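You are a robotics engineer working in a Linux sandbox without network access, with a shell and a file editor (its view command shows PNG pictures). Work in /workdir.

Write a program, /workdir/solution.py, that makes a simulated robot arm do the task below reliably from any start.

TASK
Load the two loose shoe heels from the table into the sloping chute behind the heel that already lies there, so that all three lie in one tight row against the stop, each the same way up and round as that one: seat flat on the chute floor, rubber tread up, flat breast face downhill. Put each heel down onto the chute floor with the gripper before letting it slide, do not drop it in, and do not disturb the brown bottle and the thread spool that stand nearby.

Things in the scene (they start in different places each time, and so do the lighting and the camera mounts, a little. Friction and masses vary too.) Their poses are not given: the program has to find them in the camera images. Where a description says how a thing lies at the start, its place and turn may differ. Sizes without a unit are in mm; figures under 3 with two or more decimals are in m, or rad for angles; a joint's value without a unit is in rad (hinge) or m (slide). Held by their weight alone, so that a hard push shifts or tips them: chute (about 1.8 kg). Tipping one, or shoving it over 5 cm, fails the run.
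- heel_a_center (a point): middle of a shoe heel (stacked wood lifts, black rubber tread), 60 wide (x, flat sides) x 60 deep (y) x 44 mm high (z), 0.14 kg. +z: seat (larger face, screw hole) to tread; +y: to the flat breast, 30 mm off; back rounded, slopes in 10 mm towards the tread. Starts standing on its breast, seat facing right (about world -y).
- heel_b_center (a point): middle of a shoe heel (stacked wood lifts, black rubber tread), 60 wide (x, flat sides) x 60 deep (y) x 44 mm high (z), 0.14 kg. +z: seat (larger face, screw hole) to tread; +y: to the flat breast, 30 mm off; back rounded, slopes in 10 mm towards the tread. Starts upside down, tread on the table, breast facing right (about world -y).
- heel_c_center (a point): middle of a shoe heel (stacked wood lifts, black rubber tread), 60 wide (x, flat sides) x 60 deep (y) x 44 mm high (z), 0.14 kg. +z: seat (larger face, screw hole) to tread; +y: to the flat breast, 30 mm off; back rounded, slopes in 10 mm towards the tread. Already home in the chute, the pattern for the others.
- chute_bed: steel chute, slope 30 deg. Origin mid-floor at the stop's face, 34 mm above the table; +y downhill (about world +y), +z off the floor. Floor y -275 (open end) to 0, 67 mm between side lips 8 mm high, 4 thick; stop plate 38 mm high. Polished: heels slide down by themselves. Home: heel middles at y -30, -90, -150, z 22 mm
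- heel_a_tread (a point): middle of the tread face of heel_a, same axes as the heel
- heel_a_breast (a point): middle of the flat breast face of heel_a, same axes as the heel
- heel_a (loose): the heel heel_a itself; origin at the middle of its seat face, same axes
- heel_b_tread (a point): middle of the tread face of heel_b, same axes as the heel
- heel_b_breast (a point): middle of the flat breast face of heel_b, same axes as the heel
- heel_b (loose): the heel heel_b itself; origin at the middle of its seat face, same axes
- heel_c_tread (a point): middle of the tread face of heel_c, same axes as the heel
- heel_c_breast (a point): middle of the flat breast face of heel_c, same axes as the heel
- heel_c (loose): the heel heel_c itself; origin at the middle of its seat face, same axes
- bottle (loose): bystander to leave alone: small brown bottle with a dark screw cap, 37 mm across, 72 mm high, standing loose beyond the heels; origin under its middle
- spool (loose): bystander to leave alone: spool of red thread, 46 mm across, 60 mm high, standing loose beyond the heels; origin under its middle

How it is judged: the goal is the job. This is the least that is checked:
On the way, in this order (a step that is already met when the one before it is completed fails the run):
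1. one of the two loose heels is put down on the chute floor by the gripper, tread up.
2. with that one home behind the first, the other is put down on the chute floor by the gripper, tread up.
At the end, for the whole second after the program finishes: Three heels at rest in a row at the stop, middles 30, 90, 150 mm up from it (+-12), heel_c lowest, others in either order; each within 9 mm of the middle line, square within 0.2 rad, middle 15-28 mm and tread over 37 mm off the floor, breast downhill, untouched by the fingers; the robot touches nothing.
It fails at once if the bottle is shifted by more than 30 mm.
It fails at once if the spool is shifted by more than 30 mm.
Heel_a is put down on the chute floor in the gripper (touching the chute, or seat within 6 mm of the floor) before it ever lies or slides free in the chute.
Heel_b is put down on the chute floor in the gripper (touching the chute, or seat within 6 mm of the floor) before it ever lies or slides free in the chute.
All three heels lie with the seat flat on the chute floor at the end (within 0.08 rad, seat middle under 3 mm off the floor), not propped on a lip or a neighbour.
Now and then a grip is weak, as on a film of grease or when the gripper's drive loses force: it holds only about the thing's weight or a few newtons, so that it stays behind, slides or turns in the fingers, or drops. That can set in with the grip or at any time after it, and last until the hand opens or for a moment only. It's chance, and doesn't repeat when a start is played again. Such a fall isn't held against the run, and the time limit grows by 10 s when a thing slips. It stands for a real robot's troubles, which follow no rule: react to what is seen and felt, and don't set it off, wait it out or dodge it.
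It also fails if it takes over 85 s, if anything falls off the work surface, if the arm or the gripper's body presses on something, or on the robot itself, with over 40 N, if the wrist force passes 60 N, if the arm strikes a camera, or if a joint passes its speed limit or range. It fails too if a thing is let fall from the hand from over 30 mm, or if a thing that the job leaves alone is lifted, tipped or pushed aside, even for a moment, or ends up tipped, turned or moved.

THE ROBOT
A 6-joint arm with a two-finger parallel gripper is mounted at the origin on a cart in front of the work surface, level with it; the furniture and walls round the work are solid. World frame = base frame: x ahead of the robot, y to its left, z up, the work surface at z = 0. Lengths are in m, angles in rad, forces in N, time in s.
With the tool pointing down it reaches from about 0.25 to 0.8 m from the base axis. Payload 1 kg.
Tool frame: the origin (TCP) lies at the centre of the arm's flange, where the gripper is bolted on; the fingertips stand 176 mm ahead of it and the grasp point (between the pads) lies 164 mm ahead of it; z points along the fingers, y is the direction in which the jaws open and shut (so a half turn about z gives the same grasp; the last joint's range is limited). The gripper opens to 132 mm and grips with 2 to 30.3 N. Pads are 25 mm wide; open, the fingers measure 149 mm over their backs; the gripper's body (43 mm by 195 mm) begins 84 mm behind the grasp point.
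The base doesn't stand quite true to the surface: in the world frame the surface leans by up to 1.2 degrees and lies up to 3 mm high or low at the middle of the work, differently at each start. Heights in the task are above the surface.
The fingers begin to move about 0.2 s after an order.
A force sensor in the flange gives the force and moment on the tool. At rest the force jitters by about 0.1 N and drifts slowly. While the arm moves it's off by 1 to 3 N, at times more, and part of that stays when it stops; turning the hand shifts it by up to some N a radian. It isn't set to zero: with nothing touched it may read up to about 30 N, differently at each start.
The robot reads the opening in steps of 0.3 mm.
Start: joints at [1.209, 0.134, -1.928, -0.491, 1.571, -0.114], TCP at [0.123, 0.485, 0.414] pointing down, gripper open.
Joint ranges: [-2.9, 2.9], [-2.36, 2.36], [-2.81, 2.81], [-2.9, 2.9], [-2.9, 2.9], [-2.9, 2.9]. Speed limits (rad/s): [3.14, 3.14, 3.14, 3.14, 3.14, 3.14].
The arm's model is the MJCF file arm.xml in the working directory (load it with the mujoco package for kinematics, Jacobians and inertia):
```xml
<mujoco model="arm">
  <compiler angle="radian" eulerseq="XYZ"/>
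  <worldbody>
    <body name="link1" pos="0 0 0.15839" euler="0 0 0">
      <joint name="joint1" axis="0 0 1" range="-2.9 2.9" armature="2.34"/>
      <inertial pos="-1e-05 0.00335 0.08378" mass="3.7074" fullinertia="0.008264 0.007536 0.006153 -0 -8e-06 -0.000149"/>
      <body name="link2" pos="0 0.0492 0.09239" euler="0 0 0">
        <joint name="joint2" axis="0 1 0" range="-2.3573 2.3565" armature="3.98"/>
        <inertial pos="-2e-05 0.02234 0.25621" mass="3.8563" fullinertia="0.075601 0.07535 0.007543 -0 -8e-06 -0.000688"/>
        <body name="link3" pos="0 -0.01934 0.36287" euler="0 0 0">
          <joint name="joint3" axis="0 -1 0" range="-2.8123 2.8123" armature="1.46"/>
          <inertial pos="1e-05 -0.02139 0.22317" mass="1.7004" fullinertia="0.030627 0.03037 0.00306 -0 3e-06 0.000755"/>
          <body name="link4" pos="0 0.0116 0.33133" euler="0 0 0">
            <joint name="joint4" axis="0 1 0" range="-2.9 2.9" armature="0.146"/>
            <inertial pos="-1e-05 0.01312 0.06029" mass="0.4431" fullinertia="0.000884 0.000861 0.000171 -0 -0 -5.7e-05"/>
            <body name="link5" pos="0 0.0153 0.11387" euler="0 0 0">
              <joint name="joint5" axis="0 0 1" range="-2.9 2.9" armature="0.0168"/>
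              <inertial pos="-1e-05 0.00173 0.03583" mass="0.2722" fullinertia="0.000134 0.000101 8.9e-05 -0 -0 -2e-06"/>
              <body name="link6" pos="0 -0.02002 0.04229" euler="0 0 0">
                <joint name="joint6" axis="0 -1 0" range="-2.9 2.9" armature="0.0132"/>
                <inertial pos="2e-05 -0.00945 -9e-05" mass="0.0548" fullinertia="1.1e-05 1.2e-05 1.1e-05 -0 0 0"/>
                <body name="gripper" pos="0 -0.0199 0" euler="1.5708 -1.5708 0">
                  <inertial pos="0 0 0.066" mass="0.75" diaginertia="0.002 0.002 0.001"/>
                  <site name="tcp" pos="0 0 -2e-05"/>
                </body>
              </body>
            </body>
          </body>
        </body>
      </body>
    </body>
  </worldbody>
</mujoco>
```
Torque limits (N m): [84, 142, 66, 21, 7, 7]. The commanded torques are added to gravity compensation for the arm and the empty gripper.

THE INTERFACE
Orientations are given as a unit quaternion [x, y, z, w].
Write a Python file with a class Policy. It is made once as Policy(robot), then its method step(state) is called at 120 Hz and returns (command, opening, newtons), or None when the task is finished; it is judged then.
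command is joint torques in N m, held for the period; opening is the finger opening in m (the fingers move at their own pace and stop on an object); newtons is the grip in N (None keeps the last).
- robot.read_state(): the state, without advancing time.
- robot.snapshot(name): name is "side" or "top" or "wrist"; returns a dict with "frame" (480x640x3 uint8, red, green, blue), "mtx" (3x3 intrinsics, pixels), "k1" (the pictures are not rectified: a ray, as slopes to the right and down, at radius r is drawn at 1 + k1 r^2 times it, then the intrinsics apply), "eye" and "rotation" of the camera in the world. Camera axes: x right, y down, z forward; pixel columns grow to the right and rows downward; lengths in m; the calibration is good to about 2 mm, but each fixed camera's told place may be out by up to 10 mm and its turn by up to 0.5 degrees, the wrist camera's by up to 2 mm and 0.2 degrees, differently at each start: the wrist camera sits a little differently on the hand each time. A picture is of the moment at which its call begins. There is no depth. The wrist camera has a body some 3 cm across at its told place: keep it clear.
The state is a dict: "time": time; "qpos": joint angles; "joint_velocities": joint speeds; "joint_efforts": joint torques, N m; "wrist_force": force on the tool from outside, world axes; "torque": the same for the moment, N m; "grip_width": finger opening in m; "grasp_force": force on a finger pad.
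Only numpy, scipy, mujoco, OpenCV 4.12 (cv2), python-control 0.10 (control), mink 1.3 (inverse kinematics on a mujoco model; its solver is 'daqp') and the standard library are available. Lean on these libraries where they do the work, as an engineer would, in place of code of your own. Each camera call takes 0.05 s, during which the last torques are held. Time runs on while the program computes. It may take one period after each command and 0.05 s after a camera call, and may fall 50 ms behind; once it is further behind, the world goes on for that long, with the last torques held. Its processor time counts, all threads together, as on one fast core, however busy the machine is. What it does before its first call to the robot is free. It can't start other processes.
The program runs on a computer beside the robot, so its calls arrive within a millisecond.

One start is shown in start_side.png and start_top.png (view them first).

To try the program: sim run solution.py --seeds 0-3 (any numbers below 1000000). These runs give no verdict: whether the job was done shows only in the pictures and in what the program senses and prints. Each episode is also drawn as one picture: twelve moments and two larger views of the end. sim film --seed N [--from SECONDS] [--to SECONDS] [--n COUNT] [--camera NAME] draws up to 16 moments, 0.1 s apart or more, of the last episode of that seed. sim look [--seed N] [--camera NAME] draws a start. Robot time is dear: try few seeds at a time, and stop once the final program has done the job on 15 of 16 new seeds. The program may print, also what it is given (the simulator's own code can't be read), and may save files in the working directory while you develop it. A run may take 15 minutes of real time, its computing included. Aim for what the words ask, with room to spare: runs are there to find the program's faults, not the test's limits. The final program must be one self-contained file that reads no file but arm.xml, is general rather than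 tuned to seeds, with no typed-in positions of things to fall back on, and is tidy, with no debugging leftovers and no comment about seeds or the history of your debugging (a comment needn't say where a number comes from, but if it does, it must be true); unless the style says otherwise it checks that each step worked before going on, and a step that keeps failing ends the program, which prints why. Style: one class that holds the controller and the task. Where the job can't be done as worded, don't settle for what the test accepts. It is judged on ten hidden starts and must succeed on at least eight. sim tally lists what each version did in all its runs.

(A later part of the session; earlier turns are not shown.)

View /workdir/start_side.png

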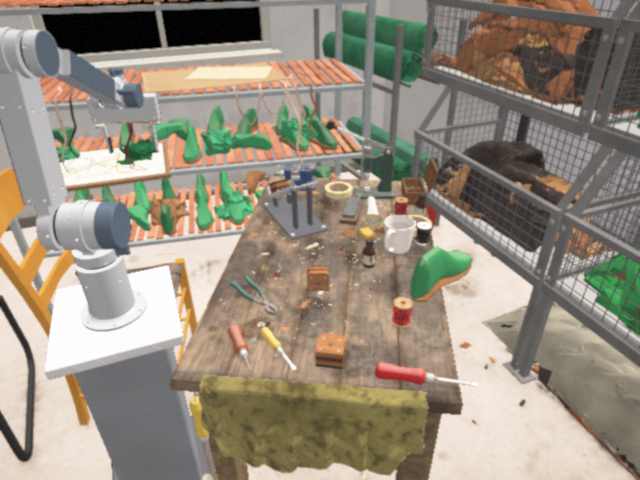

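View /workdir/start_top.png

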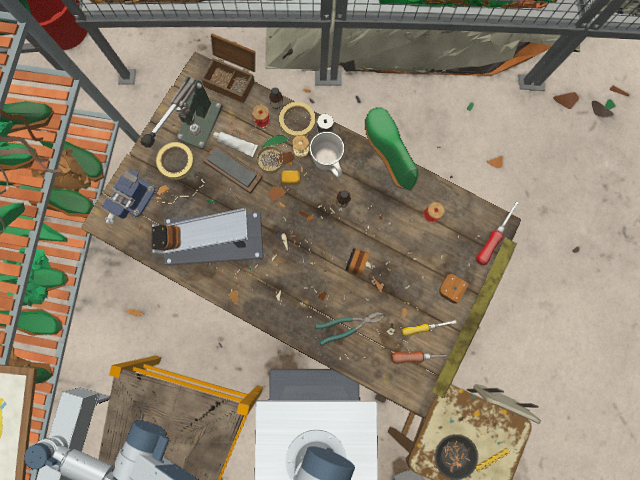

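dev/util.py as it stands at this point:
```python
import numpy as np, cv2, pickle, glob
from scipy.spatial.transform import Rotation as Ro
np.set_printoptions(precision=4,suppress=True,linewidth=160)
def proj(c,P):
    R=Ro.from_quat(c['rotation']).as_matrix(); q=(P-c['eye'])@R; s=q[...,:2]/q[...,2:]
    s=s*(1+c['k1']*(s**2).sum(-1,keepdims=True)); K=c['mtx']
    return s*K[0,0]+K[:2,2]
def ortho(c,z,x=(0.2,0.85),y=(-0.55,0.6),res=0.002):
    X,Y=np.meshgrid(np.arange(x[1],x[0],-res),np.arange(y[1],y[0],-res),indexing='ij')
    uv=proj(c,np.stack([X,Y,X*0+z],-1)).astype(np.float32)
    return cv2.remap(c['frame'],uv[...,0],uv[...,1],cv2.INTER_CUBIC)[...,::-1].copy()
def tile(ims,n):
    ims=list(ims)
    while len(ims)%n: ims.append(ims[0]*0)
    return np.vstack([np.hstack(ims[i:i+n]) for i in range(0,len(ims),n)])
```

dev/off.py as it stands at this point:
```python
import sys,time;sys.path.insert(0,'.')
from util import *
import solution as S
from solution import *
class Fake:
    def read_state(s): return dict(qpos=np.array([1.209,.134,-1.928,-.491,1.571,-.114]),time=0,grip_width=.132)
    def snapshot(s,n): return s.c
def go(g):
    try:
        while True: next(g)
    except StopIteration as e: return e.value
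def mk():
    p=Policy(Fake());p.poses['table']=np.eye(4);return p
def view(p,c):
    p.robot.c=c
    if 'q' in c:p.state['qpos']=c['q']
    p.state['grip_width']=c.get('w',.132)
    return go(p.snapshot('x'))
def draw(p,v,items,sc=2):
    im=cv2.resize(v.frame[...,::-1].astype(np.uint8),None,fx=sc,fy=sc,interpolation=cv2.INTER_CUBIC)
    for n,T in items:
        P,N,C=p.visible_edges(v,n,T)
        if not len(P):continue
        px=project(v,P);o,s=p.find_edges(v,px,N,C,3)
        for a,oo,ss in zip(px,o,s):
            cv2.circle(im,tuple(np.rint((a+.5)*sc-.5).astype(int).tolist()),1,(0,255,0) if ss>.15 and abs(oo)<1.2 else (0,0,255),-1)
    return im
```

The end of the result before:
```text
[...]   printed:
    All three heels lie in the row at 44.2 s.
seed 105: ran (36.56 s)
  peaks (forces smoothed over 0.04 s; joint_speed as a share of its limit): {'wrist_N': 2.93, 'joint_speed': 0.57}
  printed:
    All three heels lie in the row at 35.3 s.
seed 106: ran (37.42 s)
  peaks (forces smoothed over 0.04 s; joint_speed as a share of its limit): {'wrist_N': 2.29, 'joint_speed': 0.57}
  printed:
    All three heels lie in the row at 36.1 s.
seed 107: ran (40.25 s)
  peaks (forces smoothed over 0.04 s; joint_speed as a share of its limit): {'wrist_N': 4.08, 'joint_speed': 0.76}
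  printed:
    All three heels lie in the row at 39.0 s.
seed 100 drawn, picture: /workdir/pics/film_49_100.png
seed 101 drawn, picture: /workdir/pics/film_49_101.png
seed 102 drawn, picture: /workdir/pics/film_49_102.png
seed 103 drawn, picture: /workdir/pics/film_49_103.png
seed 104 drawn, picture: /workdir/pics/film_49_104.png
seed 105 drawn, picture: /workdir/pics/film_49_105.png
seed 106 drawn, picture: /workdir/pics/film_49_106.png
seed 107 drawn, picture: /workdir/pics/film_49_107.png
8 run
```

```bash
cd /workdir; sim run solution.py --seeds 108-115; python - <<'E'
import sys;sys.path.insert(0,'dev')
from util import *
for k,rg in(('z1',range(100,108)),('z2',range(108,116))):
    ims=[]
    for s in rg:
        a=cv2.imread(sorted(glob.glob('pics/film_*_%d.png'%s))[-1]);im=np.hstack([a[675:1125,130:470],a[725:1075,680:1130][np.linspace(0,349,450).astype(int)][:,np.linspace(0,449,580).astype(int)]])
        cv2.putText(im,str(s),(5,440),0,1,(0,255,255),2);ims.append(im)
    cv2.imwrite('pics/%s.png'%k,tile(ims,2))
E
```

View /workdir/pics/z1.png

View /workdir/pics/z2.png

```text
seed 108: ran (38.24 s)
  peaks (forces smoothed over 0.04 s; joint_speed as a share of its limit): {'wrist_N': 2.3, 'joint_speed': 0.59}
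  printed:
    All three heels lie in the row at 36.9 s.
seed 109: ran (37.42 s)
  peaks (forces smoothed over 0.04 s; joint_speed as a share of its limit): {'wrist_N': 2.49, 'joint_speed': 0.61}
  printed:
    All three heels lie in the row at 36.1 s.
seed 110: ran (40.96 s)
  peaks (forces smoothed over 0.04 s; joint_speed as a share of its limit): {'wrist_N': 2.17, 'joint_speed': 0.76}
  printed:
    All three heels lie in the row at 39.7 s.
seed 111: ran (20.71 s)
  peaks (forces smoothed over 0.04 s; joint_speed as a share of its limit): {'wrist_N': 2.17, 'joint_speed': 0.54}
  printed:
    Giving up at 19.4 s: a heel cannot be found within reach
seed 112: ran (46.92 s)
  peaks (forces smoothed over 0.04 s; joint_speed as a share of its limit): {'wrist_N': 2.22, 'joint_speed': 0.61}
  printed:
    Setback at 13.3 s: the grip gave way as the heel was lifted
    All three heels lie in the row at 45.6 s.
seed 113: ran (49.53 s)
  peaks (forces smoothed over 0.04 s; joint_speed as a share of its limit): {'wrist_N': 3.28, 'joint_speed': 0.76}
  printed:
    Setback at 10.4 s: the grip gave way as the heel was lifted
    All three heels lie in the row at 48.2 s.
seed 114: ran (47.85 s)
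  peaks (forces smoothed over 0.04 s; joint_speed as a share of its limit): {'wrist_N': 3.47, 'joint_speed': 0.61}
  printed:
    All three heels lie in the row at 46.5 s.
seed 115: ran (40.43 s)
  peaks (forces smoothed over 0.04 s; joint_speed as a share of its limit): {'wrist_N': 2.67, 'joint_speed': 0.76}
  printed:
    All three heels lie in the row at 39.1 s.
seed 108 drawn, picture: /workdir/pics/film_57_108.png
seed 109 drawn, picture: /workdir/pics/film_57_109.png
seed 110 drawn, picture: /workdir/pics/film_57_110.png
seed 111 drawn, picture: /workdir/pics/film_57_111.png
seed 112 drawn, picture: /workdir/pics/film_57_112.png
seed 113 drawn, picture: /workdir/pics/film_57_113.png
seed 114 drawn, picture: /workdir/pics/film_57_114.png
seed 115 drawn, picture: /workdir/pics/film_57_115.png
8 run
```

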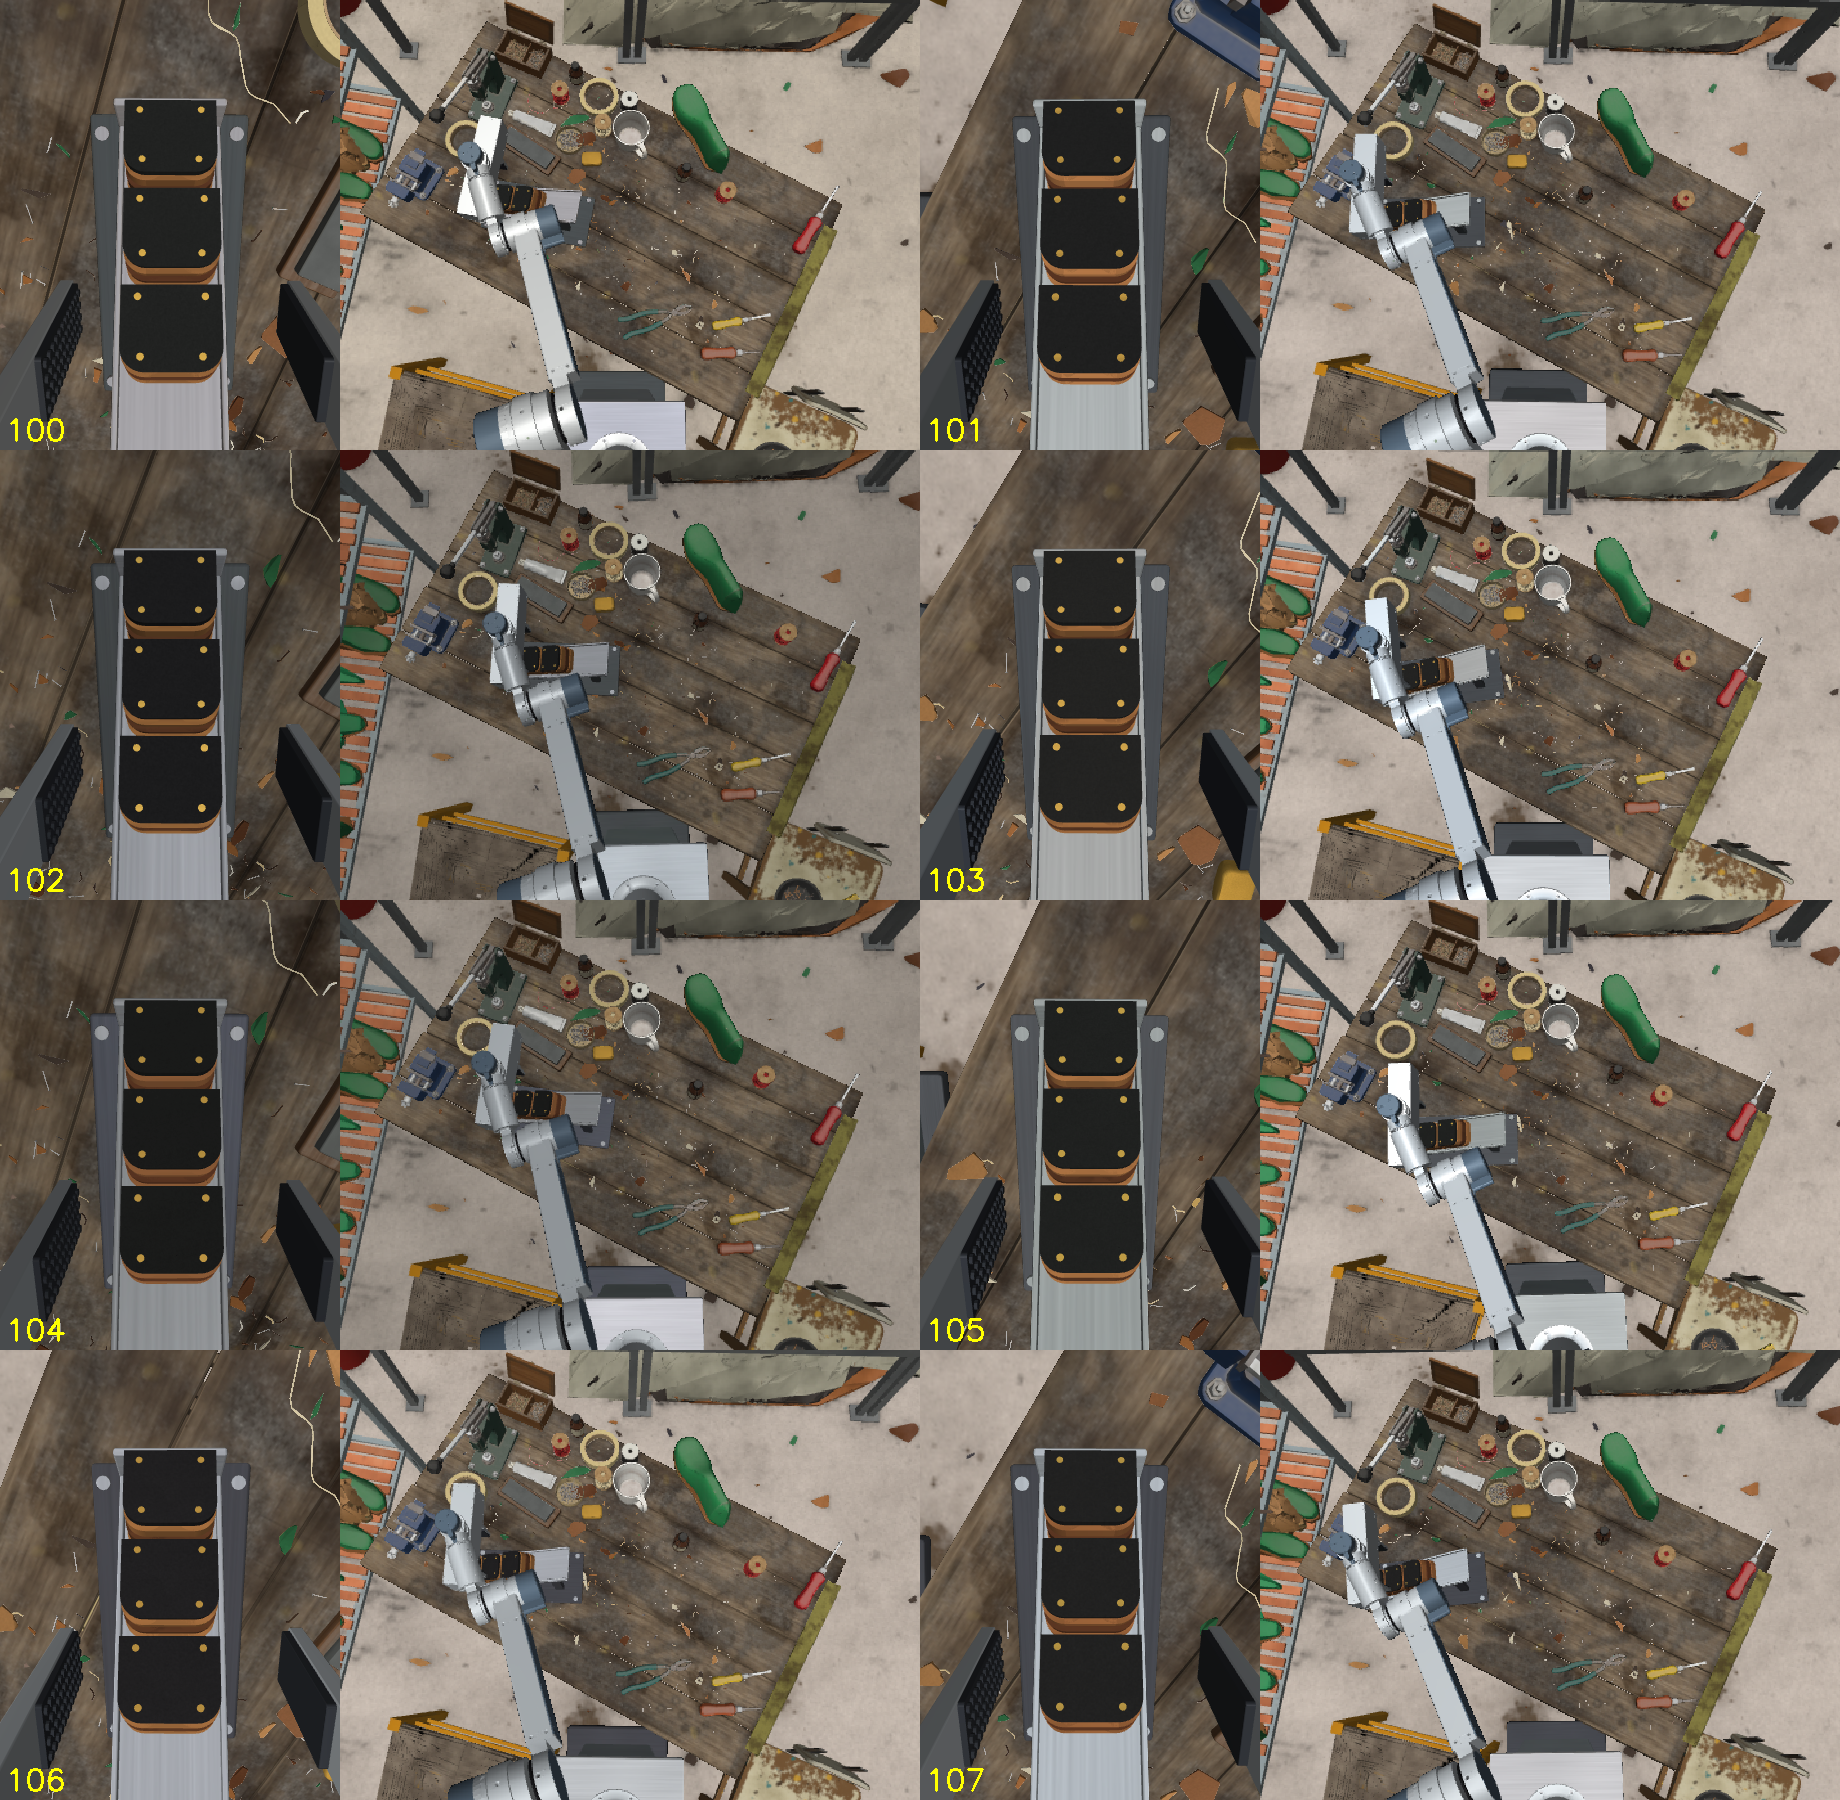

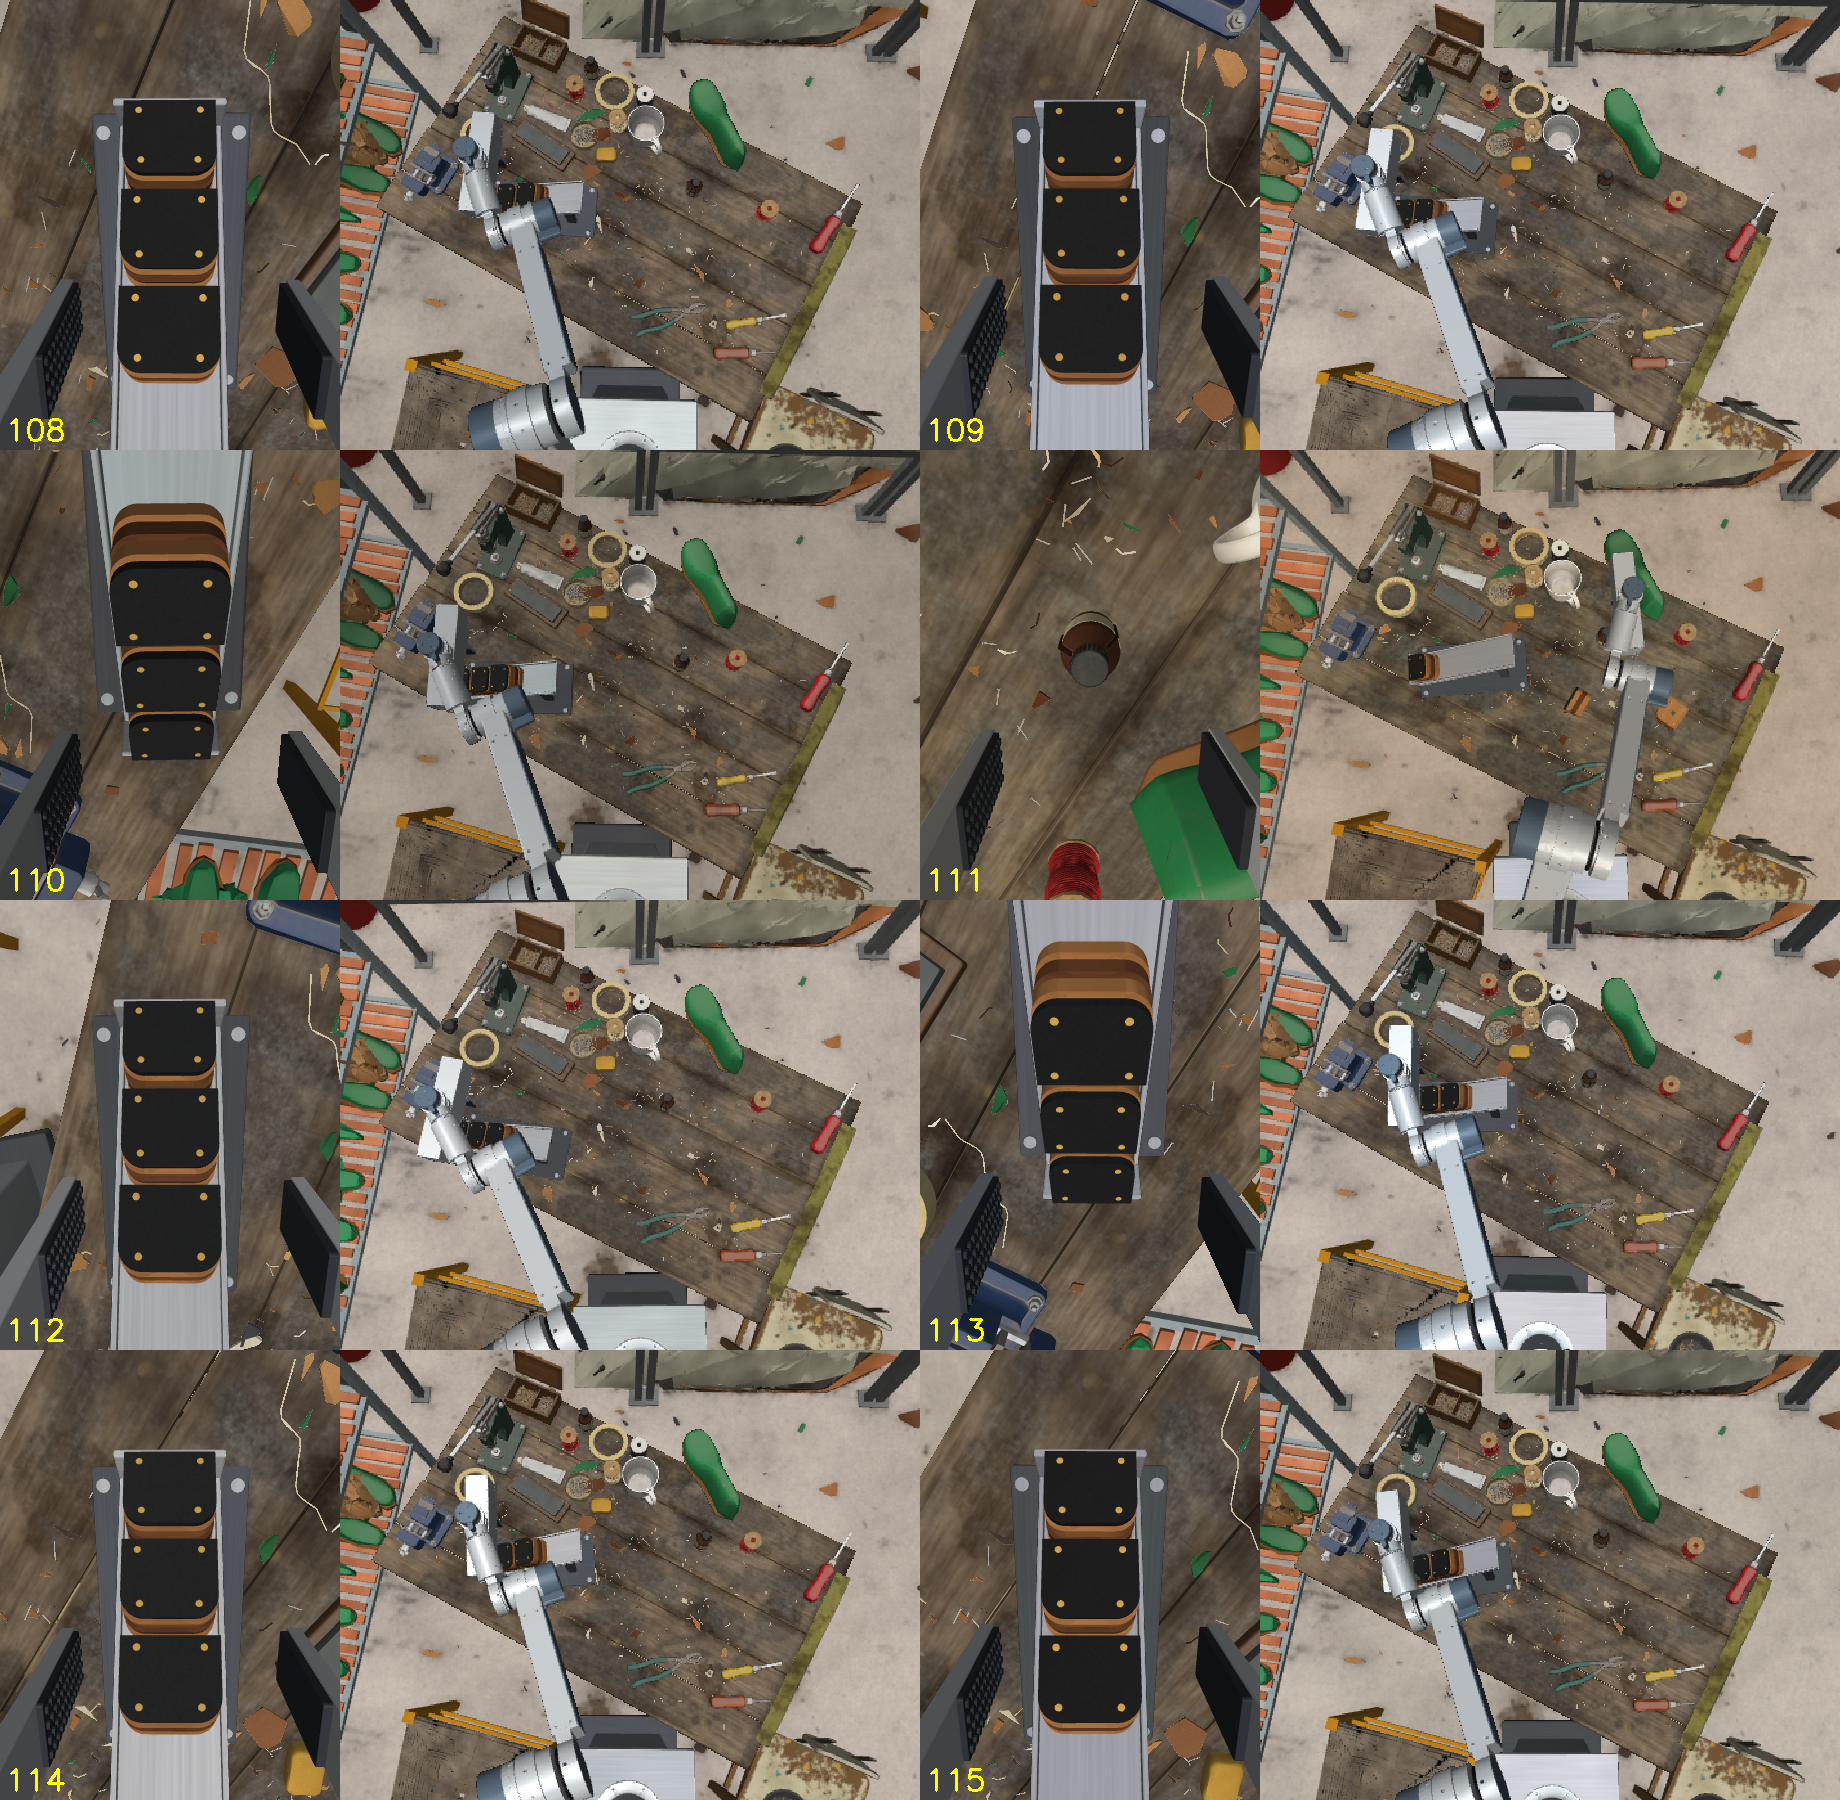

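```bash
cd /workdir; sim film --seed 111 --from 3 --to 14 --n 12 --camera wrist; sim tally solution.py; ls -t pics | head -1
```

```text
picture: /workdir/pics/part_3_111.png
versions 1-5: 21 runs
version 6, dev/wrapped.py: 5 runs, on seeds 1-5; peak wrist force 5 N, highest fall 0 mm, largest shift of a thing to be left alone 0 mm
version 7, dev/wrapped.py: 6 runs, on seeds 2-3,6-9; peak wrist force 9 N, highest fall 0 mm, largest shift of a thing to be left alone 0 mm
version 8, dev/wrapped.py: 1 runs, on seeds 8; peak wrist force 4 N, highest fall 0 mm, largest shift of a thing to be left alone 0 mm
version 9, dev/wrapped.py: 1 runs, on seeds 10; peak wrist force 3 N, highest fall 37 mm, largest shift of a thing to be left alone 0 mm
version 10, dev/wrapped.py: 1 runs, on seeds 11; peak wrist force 3 N, highest fall 38 mm, largest shift of a thing to be left alone 0 mm
version 11, dev/wrapped.py: 1 runs, on seeds 12; peak wrist force 3 N, highest fall 0 mm, largest shift of a thing to be left alone 0 mm
version 12, dev/wrapped.py: 1 runs, on seeds 13; peak wrist force 12 N, highest fall 11 mm, largest shift of a thing to be left alone 0 mm
version 13, dev/wrapped.py: 1 runs, on seeds 14; peak wrist force 2 N, highest fall 126 mm, largest shift of a thing to be left alone 0 mm
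version 14, dev/wrapped.py: 1 runs, on seeds 15; peak wrist force 3 N, highest fall 87 mm, largest shift of a thing to be left alone 0 mm
version 15, dev/wrapped.py: 1 runs, on seeds 16; peak wrist force 4 N, highest fall 5 mm, largest shift of a thing to be left alone 0 mm
version 16, dev/wrapped.py: 1 runs, on seeds 14; peak wrist force 3 N, highest fall 142 mm, largest shift of a thing to be left alone 0 mm
version 17, solution.py as it stands: 16 runs, on seeds 100-115; peak wrist force 4 N, highest fall 0 mm, largest shift of a thing to be left alone 0 mm
part_3_111.png
```

View /workdir/pics/part_3_111.png

```bash
cd /workdir; sim look --seed 111 --camera top; python - <<'E'
import sys,os;sys.path.insert(0,'dev')
from off import *
f=max(glob.glob('pics/look_*'),key=os.path.getmtime);a=cv2.imread(f)[...,::-1].astype(np.float32)
m=colour_maps(np.ascontiguousarray(a))
cv2.imwrite('pics/z1.png',np.hstack([a[...,::-1],cv2.cvtColor((1-m[OTHER]).astype(np.float32)*255,cv2.COLOR_GRAY2BGR)]).astype(np.uint8))
E
```

View /workdir/pics/z1.png

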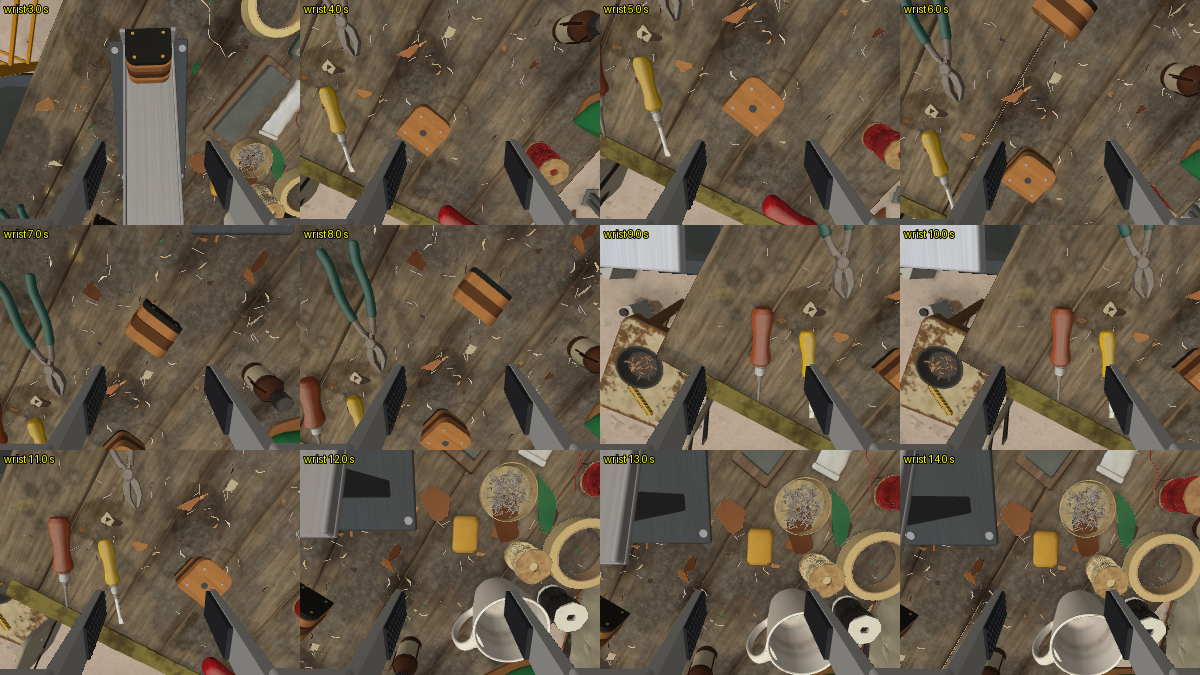

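```text
picture: /workdir/pics/look_4.png
```

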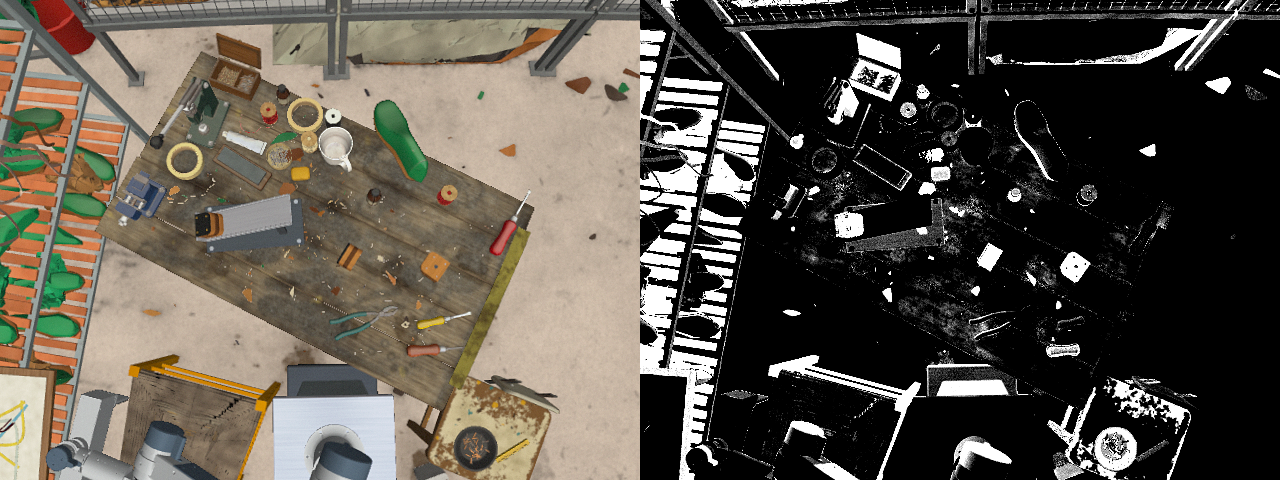

